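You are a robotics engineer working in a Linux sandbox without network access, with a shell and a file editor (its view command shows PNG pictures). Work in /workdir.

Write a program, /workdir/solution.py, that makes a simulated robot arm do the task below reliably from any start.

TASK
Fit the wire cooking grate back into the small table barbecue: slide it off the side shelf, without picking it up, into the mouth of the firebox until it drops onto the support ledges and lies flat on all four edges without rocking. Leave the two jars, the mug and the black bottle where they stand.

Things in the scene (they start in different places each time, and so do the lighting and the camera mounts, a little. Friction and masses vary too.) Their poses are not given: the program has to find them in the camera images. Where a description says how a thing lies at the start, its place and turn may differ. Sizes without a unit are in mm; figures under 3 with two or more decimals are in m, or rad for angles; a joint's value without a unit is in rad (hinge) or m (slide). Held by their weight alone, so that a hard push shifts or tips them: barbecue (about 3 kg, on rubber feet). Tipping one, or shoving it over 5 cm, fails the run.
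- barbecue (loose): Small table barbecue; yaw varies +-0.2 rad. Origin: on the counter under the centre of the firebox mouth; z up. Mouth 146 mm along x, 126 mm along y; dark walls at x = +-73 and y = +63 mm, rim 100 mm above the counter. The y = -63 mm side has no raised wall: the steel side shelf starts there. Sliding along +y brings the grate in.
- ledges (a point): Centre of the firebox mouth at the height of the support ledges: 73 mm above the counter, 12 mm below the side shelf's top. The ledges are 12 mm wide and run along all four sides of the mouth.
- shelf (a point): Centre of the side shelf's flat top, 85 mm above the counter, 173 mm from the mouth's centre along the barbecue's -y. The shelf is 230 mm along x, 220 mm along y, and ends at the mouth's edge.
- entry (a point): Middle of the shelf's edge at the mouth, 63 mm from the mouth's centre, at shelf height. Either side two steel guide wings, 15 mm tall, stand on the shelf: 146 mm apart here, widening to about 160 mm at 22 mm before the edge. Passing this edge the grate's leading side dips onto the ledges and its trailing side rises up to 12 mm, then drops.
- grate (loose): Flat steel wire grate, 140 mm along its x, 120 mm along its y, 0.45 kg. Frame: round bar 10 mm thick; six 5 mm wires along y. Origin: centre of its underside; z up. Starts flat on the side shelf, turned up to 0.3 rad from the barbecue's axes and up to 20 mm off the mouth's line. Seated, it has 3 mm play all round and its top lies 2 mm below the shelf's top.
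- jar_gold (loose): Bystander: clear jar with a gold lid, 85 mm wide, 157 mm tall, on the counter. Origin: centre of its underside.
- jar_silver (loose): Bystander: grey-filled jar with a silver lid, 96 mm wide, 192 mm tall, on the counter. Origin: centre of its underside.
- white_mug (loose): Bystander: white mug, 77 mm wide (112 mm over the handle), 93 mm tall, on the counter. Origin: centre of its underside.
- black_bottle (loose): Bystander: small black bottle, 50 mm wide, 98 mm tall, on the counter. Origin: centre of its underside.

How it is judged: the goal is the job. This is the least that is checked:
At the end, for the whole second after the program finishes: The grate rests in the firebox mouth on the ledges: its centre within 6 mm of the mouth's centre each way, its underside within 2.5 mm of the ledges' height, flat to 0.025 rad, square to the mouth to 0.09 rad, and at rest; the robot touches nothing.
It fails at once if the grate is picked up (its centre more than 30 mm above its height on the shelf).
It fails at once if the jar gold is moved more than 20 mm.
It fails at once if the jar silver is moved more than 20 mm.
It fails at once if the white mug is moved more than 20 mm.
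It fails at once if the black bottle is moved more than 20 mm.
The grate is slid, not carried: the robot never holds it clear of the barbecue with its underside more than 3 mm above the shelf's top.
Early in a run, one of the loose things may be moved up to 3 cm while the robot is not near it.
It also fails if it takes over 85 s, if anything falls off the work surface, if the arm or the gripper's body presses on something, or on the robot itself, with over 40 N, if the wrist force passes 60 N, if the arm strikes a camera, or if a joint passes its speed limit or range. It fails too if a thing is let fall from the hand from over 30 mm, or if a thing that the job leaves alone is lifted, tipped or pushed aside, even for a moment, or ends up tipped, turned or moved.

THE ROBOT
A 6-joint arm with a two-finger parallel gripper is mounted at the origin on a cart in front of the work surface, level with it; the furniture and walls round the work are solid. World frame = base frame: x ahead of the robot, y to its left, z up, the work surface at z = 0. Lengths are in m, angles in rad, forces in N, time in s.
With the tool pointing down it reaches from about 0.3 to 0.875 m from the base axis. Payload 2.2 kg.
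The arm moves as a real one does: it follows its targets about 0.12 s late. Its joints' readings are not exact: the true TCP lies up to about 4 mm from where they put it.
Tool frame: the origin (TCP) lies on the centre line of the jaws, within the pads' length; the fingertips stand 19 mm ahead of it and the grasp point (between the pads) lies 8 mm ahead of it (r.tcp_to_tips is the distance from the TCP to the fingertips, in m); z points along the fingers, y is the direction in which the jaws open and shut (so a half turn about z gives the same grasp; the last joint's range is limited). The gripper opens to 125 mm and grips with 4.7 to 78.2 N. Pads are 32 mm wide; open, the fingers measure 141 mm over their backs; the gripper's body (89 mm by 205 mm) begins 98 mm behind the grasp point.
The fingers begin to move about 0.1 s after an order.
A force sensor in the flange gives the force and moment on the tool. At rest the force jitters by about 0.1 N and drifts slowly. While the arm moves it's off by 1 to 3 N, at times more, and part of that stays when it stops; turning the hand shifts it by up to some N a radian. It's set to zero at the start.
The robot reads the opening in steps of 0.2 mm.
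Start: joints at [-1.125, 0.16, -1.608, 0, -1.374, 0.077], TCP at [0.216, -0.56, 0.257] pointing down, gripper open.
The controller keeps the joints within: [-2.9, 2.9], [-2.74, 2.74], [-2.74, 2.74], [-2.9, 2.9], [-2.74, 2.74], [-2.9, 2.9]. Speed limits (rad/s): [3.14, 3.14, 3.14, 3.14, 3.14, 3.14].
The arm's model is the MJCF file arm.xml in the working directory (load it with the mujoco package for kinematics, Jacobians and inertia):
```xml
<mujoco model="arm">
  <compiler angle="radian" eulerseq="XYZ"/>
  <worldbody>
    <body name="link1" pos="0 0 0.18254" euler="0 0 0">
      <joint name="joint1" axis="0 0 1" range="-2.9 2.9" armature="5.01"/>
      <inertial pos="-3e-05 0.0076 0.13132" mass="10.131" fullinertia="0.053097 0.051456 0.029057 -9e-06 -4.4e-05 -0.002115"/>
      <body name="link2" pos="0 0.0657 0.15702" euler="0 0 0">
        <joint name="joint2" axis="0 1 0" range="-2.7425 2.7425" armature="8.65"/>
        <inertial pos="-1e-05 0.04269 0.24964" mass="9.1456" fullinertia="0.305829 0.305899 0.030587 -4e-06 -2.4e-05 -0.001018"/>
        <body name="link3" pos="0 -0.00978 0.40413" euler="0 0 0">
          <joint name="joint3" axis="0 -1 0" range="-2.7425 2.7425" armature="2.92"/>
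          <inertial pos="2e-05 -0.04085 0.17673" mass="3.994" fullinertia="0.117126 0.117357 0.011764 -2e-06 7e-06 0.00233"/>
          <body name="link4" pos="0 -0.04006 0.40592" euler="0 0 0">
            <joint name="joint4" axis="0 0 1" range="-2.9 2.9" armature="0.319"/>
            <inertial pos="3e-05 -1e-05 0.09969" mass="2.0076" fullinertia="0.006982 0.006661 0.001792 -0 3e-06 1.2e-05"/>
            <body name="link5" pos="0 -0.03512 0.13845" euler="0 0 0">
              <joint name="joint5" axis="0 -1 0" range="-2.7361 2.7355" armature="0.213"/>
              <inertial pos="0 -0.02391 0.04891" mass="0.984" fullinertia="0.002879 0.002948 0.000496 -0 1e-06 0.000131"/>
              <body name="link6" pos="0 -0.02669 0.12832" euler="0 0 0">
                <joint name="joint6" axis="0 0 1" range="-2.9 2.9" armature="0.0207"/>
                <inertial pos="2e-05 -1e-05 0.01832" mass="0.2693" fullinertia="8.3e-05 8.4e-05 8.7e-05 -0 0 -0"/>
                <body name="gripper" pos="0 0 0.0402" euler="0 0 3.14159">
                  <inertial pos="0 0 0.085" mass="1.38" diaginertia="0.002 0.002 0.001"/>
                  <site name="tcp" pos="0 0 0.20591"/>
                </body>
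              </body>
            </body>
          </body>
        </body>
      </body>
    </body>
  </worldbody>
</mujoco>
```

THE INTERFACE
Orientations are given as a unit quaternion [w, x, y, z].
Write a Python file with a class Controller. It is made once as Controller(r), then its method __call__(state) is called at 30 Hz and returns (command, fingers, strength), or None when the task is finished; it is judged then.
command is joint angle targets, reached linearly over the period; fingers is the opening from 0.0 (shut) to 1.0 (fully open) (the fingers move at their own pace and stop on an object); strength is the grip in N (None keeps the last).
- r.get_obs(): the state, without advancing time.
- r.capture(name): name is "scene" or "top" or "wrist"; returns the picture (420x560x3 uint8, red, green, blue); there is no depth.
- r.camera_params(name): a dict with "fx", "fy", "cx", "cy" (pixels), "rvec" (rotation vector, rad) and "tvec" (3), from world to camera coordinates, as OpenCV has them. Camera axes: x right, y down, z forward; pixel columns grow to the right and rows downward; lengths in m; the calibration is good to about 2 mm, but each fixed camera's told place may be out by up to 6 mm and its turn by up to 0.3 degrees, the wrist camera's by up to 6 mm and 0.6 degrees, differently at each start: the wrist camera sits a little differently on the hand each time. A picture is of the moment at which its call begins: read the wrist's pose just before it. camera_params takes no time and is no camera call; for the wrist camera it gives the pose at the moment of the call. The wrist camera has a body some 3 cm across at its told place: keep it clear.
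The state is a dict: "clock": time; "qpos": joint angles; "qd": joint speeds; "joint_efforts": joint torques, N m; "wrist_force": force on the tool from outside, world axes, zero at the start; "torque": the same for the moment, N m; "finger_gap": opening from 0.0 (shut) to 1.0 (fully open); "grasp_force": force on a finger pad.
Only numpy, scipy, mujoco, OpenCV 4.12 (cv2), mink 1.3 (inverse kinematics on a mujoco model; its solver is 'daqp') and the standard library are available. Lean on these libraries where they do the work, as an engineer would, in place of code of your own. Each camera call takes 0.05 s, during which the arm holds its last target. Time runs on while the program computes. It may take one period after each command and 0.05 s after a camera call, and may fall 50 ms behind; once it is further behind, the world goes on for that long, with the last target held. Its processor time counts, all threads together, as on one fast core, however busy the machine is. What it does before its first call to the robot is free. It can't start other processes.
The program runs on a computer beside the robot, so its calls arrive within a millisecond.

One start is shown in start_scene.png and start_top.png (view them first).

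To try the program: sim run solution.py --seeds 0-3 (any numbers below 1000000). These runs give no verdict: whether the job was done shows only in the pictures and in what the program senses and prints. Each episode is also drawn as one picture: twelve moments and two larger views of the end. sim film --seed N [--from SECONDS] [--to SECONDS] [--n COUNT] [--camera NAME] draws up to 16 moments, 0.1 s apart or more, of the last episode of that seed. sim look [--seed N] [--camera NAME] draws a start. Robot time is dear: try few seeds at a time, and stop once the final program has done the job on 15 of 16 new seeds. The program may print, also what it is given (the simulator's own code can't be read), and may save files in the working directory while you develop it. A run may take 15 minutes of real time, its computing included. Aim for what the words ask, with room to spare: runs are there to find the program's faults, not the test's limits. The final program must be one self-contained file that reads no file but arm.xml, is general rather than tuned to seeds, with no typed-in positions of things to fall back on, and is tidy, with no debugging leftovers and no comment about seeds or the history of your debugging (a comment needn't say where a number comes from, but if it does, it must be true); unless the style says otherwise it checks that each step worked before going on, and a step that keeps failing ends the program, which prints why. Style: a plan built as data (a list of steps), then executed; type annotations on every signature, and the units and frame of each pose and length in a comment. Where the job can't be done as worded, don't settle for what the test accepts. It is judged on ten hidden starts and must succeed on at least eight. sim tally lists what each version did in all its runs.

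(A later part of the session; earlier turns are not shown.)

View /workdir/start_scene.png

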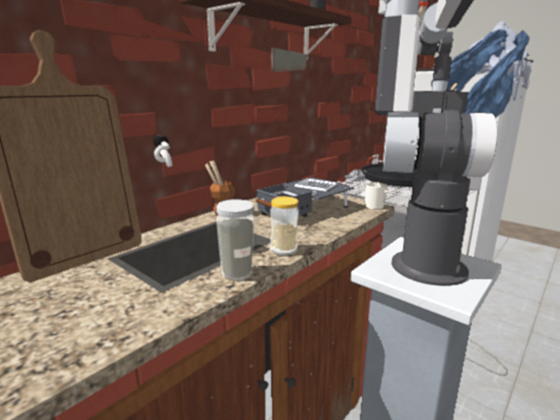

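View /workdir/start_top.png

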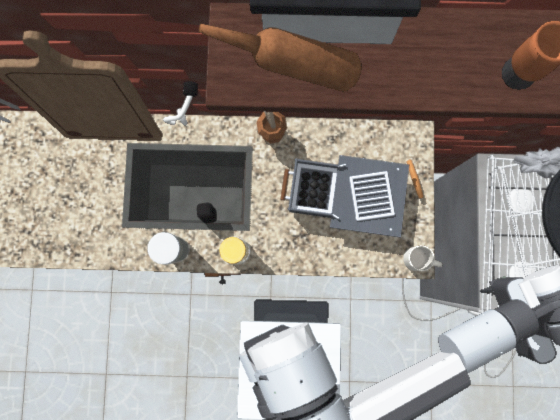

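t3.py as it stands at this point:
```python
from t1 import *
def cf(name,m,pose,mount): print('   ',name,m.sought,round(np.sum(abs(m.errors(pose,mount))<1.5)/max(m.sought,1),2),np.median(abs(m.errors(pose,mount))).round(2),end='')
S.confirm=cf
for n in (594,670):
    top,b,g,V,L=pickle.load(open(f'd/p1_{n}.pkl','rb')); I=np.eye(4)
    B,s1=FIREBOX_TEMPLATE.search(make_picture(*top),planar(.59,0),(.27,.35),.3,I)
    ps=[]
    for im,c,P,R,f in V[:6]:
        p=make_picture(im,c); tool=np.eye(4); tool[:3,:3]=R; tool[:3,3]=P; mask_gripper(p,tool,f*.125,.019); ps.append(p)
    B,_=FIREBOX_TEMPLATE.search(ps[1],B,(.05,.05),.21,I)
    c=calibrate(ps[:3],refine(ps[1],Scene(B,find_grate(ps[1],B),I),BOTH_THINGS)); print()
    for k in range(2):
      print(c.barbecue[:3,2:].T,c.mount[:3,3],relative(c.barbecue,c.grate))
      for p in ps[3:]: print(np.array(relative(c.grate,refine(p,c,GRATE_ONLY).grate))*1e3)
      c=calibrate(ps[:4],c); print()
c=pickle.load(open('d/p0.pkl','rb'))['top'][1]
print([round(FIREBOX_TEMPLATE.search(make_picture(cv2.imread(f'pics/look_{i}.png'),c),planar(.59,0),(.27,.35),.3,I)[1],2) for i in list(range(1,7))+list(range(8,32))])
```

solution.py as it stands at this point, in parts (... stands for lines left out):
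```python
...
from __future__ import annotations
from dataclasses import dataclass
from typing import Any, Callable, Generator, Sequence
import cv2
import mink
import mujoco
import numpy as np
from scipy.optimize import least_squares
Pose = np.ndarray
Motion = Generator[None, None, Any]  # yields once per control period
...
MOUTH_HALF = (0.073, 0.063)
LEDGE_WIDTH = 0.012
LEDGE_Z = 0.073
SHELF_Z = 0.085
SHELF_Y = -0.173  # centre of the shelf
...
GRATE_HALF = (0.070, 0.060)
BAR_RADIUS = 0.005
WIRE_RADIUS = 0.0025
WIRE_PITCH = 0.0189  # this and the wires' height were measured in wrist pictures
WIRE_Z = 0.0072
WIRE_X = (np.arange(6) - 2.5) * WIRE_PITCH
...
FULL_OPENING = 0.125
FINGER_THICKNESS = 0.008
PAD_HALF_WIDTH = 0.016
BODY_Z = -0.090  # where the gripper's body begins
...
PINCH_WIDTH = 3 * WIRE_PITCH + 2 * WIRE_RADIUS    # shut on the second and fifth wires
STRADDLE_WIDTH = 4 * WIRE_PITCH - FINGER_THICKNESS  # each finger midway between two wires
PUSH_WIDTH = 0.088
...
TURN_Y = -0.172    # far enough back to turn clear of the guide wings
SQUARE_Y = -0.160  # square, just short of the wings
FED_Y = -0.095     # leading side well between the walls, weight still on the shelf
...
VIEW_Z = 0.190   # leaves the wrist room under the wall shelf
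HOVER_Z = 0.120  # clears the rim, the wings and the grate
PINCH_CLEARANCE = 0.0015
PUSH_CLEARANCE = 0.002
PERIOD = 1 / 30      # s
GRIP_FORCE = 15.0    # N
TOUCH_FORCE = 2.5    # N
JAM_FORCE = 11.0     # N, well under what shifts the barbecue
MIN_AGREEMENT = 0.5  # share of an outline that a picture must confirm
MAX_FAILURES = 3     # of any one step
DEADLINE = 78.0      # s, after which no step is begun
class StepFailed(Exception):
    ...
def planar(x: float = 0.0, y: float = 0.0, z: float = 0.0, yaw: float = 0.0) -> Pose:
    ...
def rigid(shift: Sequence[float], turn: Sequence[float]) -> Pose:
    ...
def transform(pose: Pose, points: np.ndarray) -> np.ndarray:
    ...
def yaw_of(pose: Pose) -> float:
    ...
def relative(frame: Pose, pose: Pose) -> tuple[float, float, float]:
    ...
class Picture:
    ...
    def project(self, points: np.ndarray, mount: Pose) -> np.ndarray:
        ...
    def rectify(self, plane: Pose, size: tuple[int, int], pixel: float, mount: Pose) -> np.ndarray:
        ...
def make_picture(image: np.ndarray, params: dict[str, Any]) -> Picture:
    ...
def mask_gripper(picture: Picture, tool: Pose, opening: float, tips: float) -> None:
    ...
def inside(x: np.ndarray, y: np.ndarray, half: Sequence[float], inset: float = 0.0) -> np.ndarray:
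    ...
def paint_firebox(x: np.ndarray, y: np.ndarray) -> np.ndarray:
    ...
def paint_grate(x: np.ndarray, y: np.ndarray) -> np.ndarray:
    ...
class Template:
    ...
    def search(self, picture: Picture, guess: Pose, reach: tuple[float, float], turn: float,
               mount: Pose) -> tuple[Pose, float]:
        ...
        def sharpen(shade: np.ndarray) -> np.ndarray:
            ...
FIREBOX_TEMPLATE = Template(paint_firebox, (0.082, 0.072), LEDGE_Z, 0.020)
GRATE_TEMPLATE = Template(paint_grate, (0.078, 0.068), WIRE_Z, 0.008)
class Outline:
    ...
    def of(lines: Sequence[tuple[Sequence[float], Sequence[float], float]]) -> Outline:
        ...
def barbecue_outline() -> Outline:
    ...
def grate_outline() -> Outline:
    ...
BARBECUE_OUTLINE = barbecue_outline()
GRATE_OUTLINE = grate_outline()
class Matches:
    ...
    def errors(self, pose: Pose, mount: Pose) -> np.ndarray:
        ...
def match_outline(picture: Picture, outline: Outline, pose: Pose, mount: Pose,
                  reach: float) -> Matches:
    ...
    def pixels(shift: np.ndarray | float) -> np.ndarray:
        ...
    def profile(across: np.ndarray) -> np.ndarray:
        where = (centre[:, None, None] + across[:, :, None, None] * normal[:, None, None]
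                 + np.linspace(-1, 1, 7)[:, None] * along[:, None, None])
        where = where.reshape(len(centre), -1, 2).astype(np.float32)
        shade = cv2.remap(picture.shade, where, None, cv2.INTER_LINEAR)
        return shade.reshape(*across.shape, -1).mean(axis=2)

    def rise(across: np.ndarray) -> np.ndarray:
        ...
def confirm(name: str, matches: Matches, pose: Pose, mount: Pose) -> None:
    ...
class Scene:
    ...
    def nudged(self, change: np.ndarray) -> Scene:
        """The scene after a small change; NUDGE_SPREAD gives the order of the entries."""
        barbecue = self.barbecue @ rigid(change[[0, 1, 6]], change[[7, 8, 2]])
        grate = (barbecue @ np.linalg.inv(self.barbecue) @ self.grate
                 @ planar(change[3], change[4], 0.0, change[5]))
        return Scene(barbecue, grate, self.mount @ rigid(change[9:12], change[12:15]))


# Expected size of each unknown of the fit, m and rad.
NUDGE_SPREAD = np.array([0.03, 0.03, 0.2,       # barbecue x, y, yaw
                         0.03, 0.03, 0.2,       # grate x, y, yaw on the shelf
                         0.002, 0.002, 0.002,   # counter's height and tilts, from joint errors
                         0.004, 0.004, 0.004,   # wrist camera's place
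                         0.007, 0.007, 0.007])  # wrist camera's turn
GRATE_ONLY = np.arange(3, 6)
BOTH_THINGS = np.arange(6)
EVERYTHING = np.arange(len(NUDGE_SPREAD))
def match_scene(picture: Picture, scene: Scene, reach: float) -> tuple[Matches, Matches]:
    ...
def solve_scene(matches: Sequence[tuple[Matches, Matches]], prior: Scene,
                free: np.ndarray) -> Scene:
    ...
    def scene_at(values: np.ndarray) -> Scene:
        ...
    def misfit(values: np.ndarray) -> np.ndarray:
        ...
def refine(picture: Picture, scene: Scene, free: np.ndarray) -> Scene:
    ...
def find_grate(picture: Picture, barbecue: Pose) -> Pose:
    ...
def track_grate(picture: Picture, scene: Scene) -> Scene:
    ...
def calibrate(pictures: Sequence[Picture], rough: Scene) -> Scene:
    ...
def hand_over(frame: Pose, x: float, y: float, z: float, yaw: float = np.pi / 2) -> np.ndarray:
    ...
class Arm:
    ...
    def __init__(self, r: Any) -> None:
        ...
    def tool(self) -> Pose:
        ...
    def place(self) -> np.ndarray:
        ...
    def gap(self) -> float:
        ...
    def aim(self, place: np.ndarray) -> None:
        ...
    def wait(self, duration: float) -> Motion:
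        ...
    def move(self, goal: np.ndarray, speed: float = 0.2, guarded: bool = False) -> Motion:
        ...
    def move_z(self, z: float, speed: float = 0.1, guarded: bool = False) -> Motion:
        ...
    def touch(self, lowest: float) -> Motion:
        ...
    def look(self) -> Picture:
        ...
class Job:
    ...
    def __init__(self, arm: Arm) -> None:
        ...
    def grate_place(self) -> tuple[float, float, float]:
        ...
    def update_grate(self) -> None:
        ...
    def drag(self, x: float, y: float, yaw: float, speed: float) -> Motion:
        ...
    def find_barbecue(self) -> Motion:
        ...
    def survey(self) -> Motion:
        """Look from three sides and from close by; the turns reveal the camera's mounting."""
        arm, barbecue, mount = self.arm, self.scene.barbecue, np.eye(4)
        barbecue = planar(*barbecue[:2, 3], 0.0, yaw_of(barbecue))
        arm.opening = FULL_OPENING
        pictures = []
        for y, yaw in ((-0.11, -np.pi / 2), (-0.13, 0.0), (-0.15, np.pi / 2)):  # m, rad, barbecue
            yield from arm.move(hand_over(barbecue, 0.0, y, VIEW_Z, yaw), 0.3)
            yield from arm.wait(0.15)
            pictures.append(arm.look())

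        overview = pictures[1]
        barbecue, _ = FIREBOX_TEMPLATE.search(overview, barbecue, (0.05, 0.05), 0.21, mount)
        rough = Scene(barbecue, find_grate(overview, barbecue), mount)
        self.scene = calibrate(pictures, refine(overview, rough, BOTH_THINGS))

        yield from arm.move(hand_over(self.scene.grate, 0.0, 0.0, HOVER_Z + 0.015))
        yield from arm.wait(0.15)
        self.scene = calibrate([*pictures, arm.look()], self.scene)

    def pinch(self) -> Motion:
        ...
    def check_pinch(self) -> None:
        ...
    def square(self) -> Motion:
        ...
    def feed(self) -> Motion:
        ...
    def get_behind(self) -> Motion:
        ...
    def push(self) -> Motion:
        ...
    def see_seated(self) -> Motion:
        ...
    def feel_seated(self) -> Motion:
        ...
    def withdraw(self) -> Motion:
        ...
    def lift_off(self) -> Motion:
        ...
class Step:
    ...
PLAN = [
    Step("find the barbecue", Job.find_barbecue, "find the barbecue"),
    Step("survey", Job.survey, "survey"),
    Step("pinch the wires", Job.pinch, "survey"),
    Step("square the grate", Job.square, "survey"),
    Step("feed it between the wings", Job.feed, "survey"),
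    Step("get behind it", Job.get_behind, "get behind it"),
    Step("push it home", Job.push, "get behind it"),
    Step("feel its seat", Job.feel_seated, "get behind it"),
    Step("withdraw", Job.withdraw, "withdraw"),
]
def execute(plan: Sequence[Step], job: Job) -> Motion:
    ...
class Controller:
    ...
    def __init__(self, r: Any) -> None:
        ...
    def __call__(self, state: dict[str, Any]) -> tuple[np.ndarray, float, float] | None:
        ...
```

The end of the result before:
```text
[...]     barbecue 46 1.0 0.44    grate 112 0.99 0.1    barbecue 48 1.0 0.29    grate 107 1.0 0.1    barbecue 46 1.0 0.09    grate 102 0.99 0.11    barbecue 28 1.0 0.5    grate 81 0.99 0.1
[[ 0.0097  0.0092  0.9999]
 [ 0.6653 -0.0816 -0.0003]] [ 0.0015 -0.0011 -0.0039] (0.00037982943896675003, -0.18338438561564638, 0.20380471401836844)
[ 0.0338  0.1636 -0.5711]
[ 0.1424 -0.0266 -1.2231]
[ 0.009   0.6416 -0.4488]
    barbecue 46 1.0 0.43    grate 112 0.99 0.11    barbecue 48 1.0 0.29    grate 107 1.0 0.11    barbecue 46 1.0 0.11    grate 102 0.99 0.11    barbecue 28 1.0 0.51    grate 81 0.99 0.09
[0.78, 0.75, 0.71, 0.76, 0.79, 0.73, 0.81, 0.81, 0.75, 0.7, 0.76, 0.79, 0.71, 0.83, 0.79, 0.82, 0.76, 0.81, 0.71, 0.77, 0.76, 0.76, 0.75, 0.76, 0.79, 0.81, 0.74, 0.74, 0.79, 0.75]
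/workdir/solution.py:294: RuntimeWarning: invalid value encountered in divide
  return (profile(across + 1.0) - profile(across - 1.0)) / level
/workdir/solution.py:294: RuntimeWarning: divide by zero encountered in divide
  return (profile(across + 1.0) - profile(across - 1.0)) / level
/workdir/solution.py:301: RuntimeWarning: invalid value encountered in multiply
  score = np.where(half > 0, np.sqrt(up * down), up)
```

```bash
cd /workdir; python - <<'E'
s=open('solution.py').read()
def rep(a,b):
    global s
    assert s.count(a)==1,a
    s=s.replace(a,b)
rep("cv2.remap(picture.shade, where, None, cv2.INTER_LINEAR)","cv2.remap(picture.shade, where, None, cv2.INTER_LINEAR,\n                          borderMode=cv2.BORDER_REPLICATE)")
rep("self.barbecue @ rigid(change[[0, 1, 6]], change[[7, 8, 2]])","self.barbecue @ planar(change[0], change[1], change[6], change[2])")
rep("rigid(change[9:12], change[12:15])","rigid(change[7:10], change[10:13])")
rep("0.002, 0.002, 0.002,   # counter's height and tilts, from joint errors","0.002,                 # counter's height, as the joint readings put it")
rep("        barbecue = planar(*barbecue[:2, 3], 0.0, yaw_of(barbecue))\n","")
open('solution.py','w').write(s)
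E
OMP_NUM_THREADS=1 python t3.py | cut -c1-230
cat > mkdbg.py <<'E'
# builds a logging copy of solution.py for development
s=open('solution.py').read()
s+='''
import pickle as _pk
np.set_printoptions(precision=4,suppress=True,linewidth=170)
_A=[None];_PICS=[];_LOG=[];_SH=[]
_oc=confirm
def confirm(name,m,pose,mount):
    _SH.append(np.sum(np.abs(m.errors(pose,mount))<1.5)/max(m.sought,1)); _oc(name,m,pose,mount)
_mp=make_picture
def make_picture(image,params):
    _PICS.append((image,params,_A[0].tool(),_A[0].gap())); return _mp(image,params)
_t=Arm.touch
def _touch(self,l):
    h=yield from _t(self,l); print('    touch %.1f'%(h*1e3),end=''); return h
Arm.touch=_touch
def _wrap(st):
    def act(job):
        n=len(_LOG); _SH.clear()
        try: yield from st.action(job)
        finally:
            F=np.array(_LOG[n:])[:,9:12] if len(_LOG)>n else np.zeros((1,3))
            print('  [%s] t=%.1f'%(st.name,job.arm.state['clock']),'grate',(np.array(job.grate_place())*1e3).round(1),'gap %.1f'%(job.arm.gap()*1e3),'dF',np.abs(F-F[0]).max(0).round(1),'agree %.2f'%min(_SH or [9]),*( [job.scene.barbecue[:3,3],round(yaw_of(job.scene.barbecue),2)] if st.name in('survey','find the barbecue') else []))
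            if st.name=='survey' or not hasattr(job,'tag'): job.tag='%d_%d'%tuple(job.scene.barbecue[:2,3]*1e3)
            if st.name=='withdraw' or _FAIL(): _pk.dump((_PICS,np.array(_LOG),job.scene.barbecue,job.scene.grate,job.scene.mount),open('d/r_%s.pkl'%job.tag,'wb'))
    return Step(st.name,act,st.resume_at)
def _FAIL():
    import sys; return sys.exc_info()[0] is not None
PLAN=[_wrap(s) for s in PLAN]
_C=Controller
class Controller(_C):
    def __call__(self,st):
        _A[0]=self.arm; o=super().__call__(st); _LOG.append(np.r_[st['clock'],self.arm.target,self.arm.place(),st['wrist_force'],st['qpos']]); return o
'''
open('dbg.py','w').write(s)
E
python mkdbg.py; sim run dbg.py --seeds 0-1
```

```text
    barbecue 44 1.0 0.75    grate 120 0.98 0.11    barbecue 46 1.0 0.26    grate 111 0.96 0.13    barbecue 44 1.0 0.34    grate 109 1.0 0.1
[[0.     0.     1.    ]
 [0.5862 0.0131 0.0003]] [-0.0019 -0.0027  0.001 ] (0.012345415520106262, -0.18202186317277205, -0.057132761128637195)
[0.5874 0.3324 0.4206]
[0.9504 0.3023 0.6352]
[1.2544 0.6417 0.742 ]
    barbecue 44 1.0 0.78    grate 120 0.98 0.13    barbecue 46 1.0 0.39    grate 111 0.95 0.11    barbecue 44 1.0 0.44    grate 109 1.0 0.09    barbecue 29 0.97 0.39    grate 78 1.0 0.18
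[[0.     0.     1.    ]
 [0.5854 0.0129 0.0003]] [-0.0034 -0.0017  0.0012] (0.012409138776810824, -0.18180364045716582, -0.05719231444788143)
[0.0868 0.1755 0.4246]
[0.3308 0.038  0.7198]
[0.1282 0.284  1.1677]
    barbecue 44 1.0 0.78    grate 120 0.98 0.13    barbecue 46 1.0 0.4    grate 111 0.95 0.11    barbecue 44 1.0 0.45    grate 109 1.0 0.08    barbecue 29 1.0 0.4    grate 78 1.0 0.16
    barbecue 46 1.0 0.26    grate 112 0.99 0.11    barbecue 48 1.0 0.24    grate 107 1.0 0.18    barbecue 46 1.0 0.12    grate 103 0.99 0.15
[[ 0.      0.      1.    ]
 [ 0.6659 -0.081  -0.0003]] [ 0.0045 -0.0015 -0.0024] (0.0009473179378585161, -0.1831608178571017, 0.20585865639271328)
[0.6603 0.1051 0.5474]
[ 1.0977 -0.0272  0.2659]
[ 0.9914  0.3612 -0.6503]
    barbecue 46 0.87 0.25    grate 112 0.99 0.15    barbecue 48 0.98 0.27    grate 107 1.0 0.11    barbecue 46 1.0 0.23    grate 102 0.99 0.15    barbecue 28 1.0 0.41    grate 81 1.0 0.17
[[ 0.      0.      1.    ]
 [ 0.6648 -0.0809 -0.0003]] [ 0.0035 -0.0006 -0.0023] (0.0011378577627758624, -0.18308607556145712, 0.20621653768283468)
[0.0932 0.1292 0.8688]
[ 0.4822 -0.0989  0.4365]
[-0.3616  0.4563 -0.2797]
    barbecue 46 0.87 0.24    grate 112 0.99 0.17    barbecue 48 0.98 0.27    grate 107 1.0 0.11    barbecue 46 1.0 0.24    grate 102 0.99 0.15    barbecue 28 1.0 0.42    grate 81 1.0 0.16
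[0.78, 0.75, 0.71, 0.76, 0.79, 0.73, 0.81, 0.81, 0.75, 0.7, 0.76, 0.79, 0.71, 0.83, 0.79, 0.82, 0.76, 0.81, 0.71, 0.77, 0.76, 0.76, 0.75, 0.76, 0.79, 0.81, 0.74, 0.74, 0.79, 0.75]
seed 0: ran (59.03 s, 0.57 s of it while the program computed)
  peaks (forces smoothed over 0.04 s; joint_speed as a share of its limit): {'wrist_N': 6.82, 'joint_speed': 0.45}
  printed:
      [find the barbecue] t=0.0 grate [   0. -173.    0.] gap 125.0 dF [0. 0. 0.] agree 9.00 [0.5944 0.0119 0.    ] -0.03
      [survey] t=10.2 grate [  12.5 -181.7  -56. ] gap 125.0 dF [ 8.8 12.9  2.1] agree 0.96 [0.5847 0.0128 0.0003] -0.01
        touch 84.6  [pinch the wires] t=18.3 grate [  12.5 -181.4  -53.8] gap 61.7 dF [1.4 1.3 6.8] agree 0.93
      [square the grate] t=20.0 grate [   0.6 -160.4    0.5] gap 61.7 dF [1.1 0.8 0.9] agree 0.98
      [feed it between the wings] t=26.0 grate [ -0.4 -94.9  -0.5] gap 67.6 dF [1.2 1.  6.1] agree 0.91
        touch 84.7  [get behind it] t=32.3 grate [ -0.4 -94.9  -0.5] gap 88.0 dF [1.  2.3 6.8] agree 9.00
      [push it home] t=43.0 grate [-0.8 -1.5  1.4] gap 125.0 dF [1.  2.5 2.1] agree 0.72
        touch 82.2    touch 82.0  [feel its seat] t=56.0 grate [-0.8 -1.5  1.4] gap 88.0 dF [1.6 1.9 6.8] agree 9.00
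      [withdraw] t=57.7 grate [-0.8 -1.5  1.4] gap 88.0 dF [1.  1.6 1.3] agree 9.00
    Done: the grate lies on the ledges, by sight and by touch.
seed 1: ran (59.28 s, 0.53 s of it while the program computed)
  peaks (forces smoothed over 0.04 s; joint_speed as a share of its limit): {'wrist_N': 6.49, 'joint_speed': 0.45}
  printed:
      [find the barbecue] t=0.0 grate [   0. -173.    0.] gap 125.0 dF [0. 0. 0.] agree 9.00 [0.6138 0.0145 0.    ] 0.18
      [survey] t=10.4 grate [  -7.1 -179.8  -54.1] gap 125.0 dF [5.  9.6 1.6] agree 0.94 [0.613  0.0052 0.0003] 0.19
        touch 84.5  [pinch the wires] t=18.4 grate [  -6.2 -179.7  -51.8] gap 61.7 dF [2.1 0.8 6.5] agree 0.89
      [square the grate] t=20.0 grate [   0.3 -160.6    0.3] gap 61.7 dF [0.7 1.3 0.4] agree 0.91
      [feed it between the wings] t=26.0 grate [ -0.5 -94.8  -0.9] gap 67.6 dF [1.3 0.9 6.5] agree 0.84
        touch 84.6  [get behind it] t=32.2 grate [ -0.5 -94.8  -0.9] gap 88.0 dF [1.5 1.3 6.7] agree 9.00
      [push it home] t=43.1 grate [-0.8  2.2  0.5] gap 125.0 dF [1.5 2.2 2. ] agree 0.70
        touch 81.3    touch 82.1  [feel its seat] t=56.2 grate [-0.8  2.2  0.5] gap 88.0 dF [2.4 1.3 6.7] agree 9.00
      [withdraw] t=58.0 grate [-0.8  2.2  0.5] gap 88.0 dF [0.9 1.6 1.5] agree 9.00
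    Done: the grate lies on the ledges, by sight and by touch.
seed 0 drawn, picture: /workdir/pics/film_5_0.png
seed 1 drawn, picture: /workdir/pics/film_5_1.png
2 run
```

View /workdir/pics/film_5_1.png

```bash
cd /workdir; sim film --seed 1 --from 15 --to 42 --n 16 --camera wrist; ls d
```

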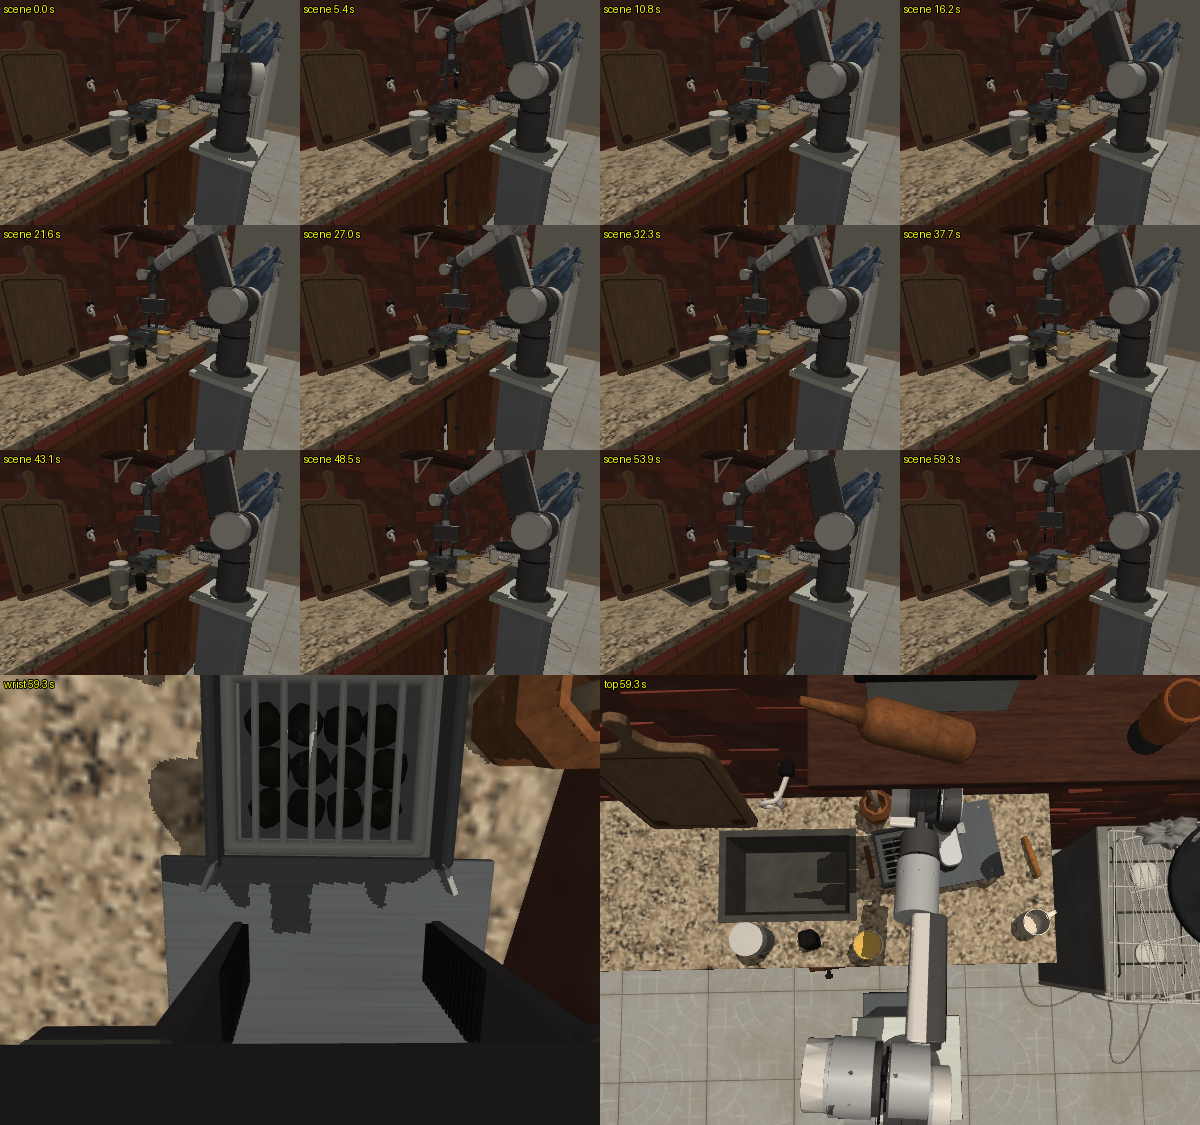

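```text
picture: /workdir/pics/part_0_1.png
p0.pkl
p1_594.pkl
p1_670.pkl
r_584_12.pkl
r_613_5.pkl
```

View /workdir/pics/part_0_1.png

```bash
cd /workdir; cat > pl.py <<'E'
import pickle,sys,cv2,numpy as np
from solution import *
rows=[]
for f in sys.argv[1:]:
    P,L,B,G,M=pickle.load(open(f,'rb')); im=np.full((420,1500,3),255,'u1'); t=L[:,0]
    X=((t-10)/(t[-1]-10)*1500); F=L[:,9:12]@B[:3,:3]; F-=F[np.searchsorted(t,11.5)]
    for k in range(-4,11,2): cv2.line(im,(0,280-k*25),(1500,280-k*25),(220,)*3); cv2.putText(im,str(k),(0,280-k*25),0,.4,0)
    for k in range(10,int(t[-1]),5): x=int((k-10)/(t[-1]-10)*1500); cv2.putText(im,str(k),(x,415),0,.4,0)
    for y,c in((F[:,0],(0,0,255)),(F[:,1],(0,160,0)),(F[:,2],(255,0,0)),((L[:,7]-.085)*200,(0,0,0))): cv2.polylines(im,[np.c_[X,280-y*25].astype('i4')],0,c)
    a=(255*(P[-1][0][...,::-1]/255.)**.6).astype('u1'); rows.append(np.hstack([im,a]))
cv2.imwrite('m.png',np.vstack(rows))
E
python pl.py d/r_584_12.pkl d/r_613_5.pkl
```

View /workdir/m.png

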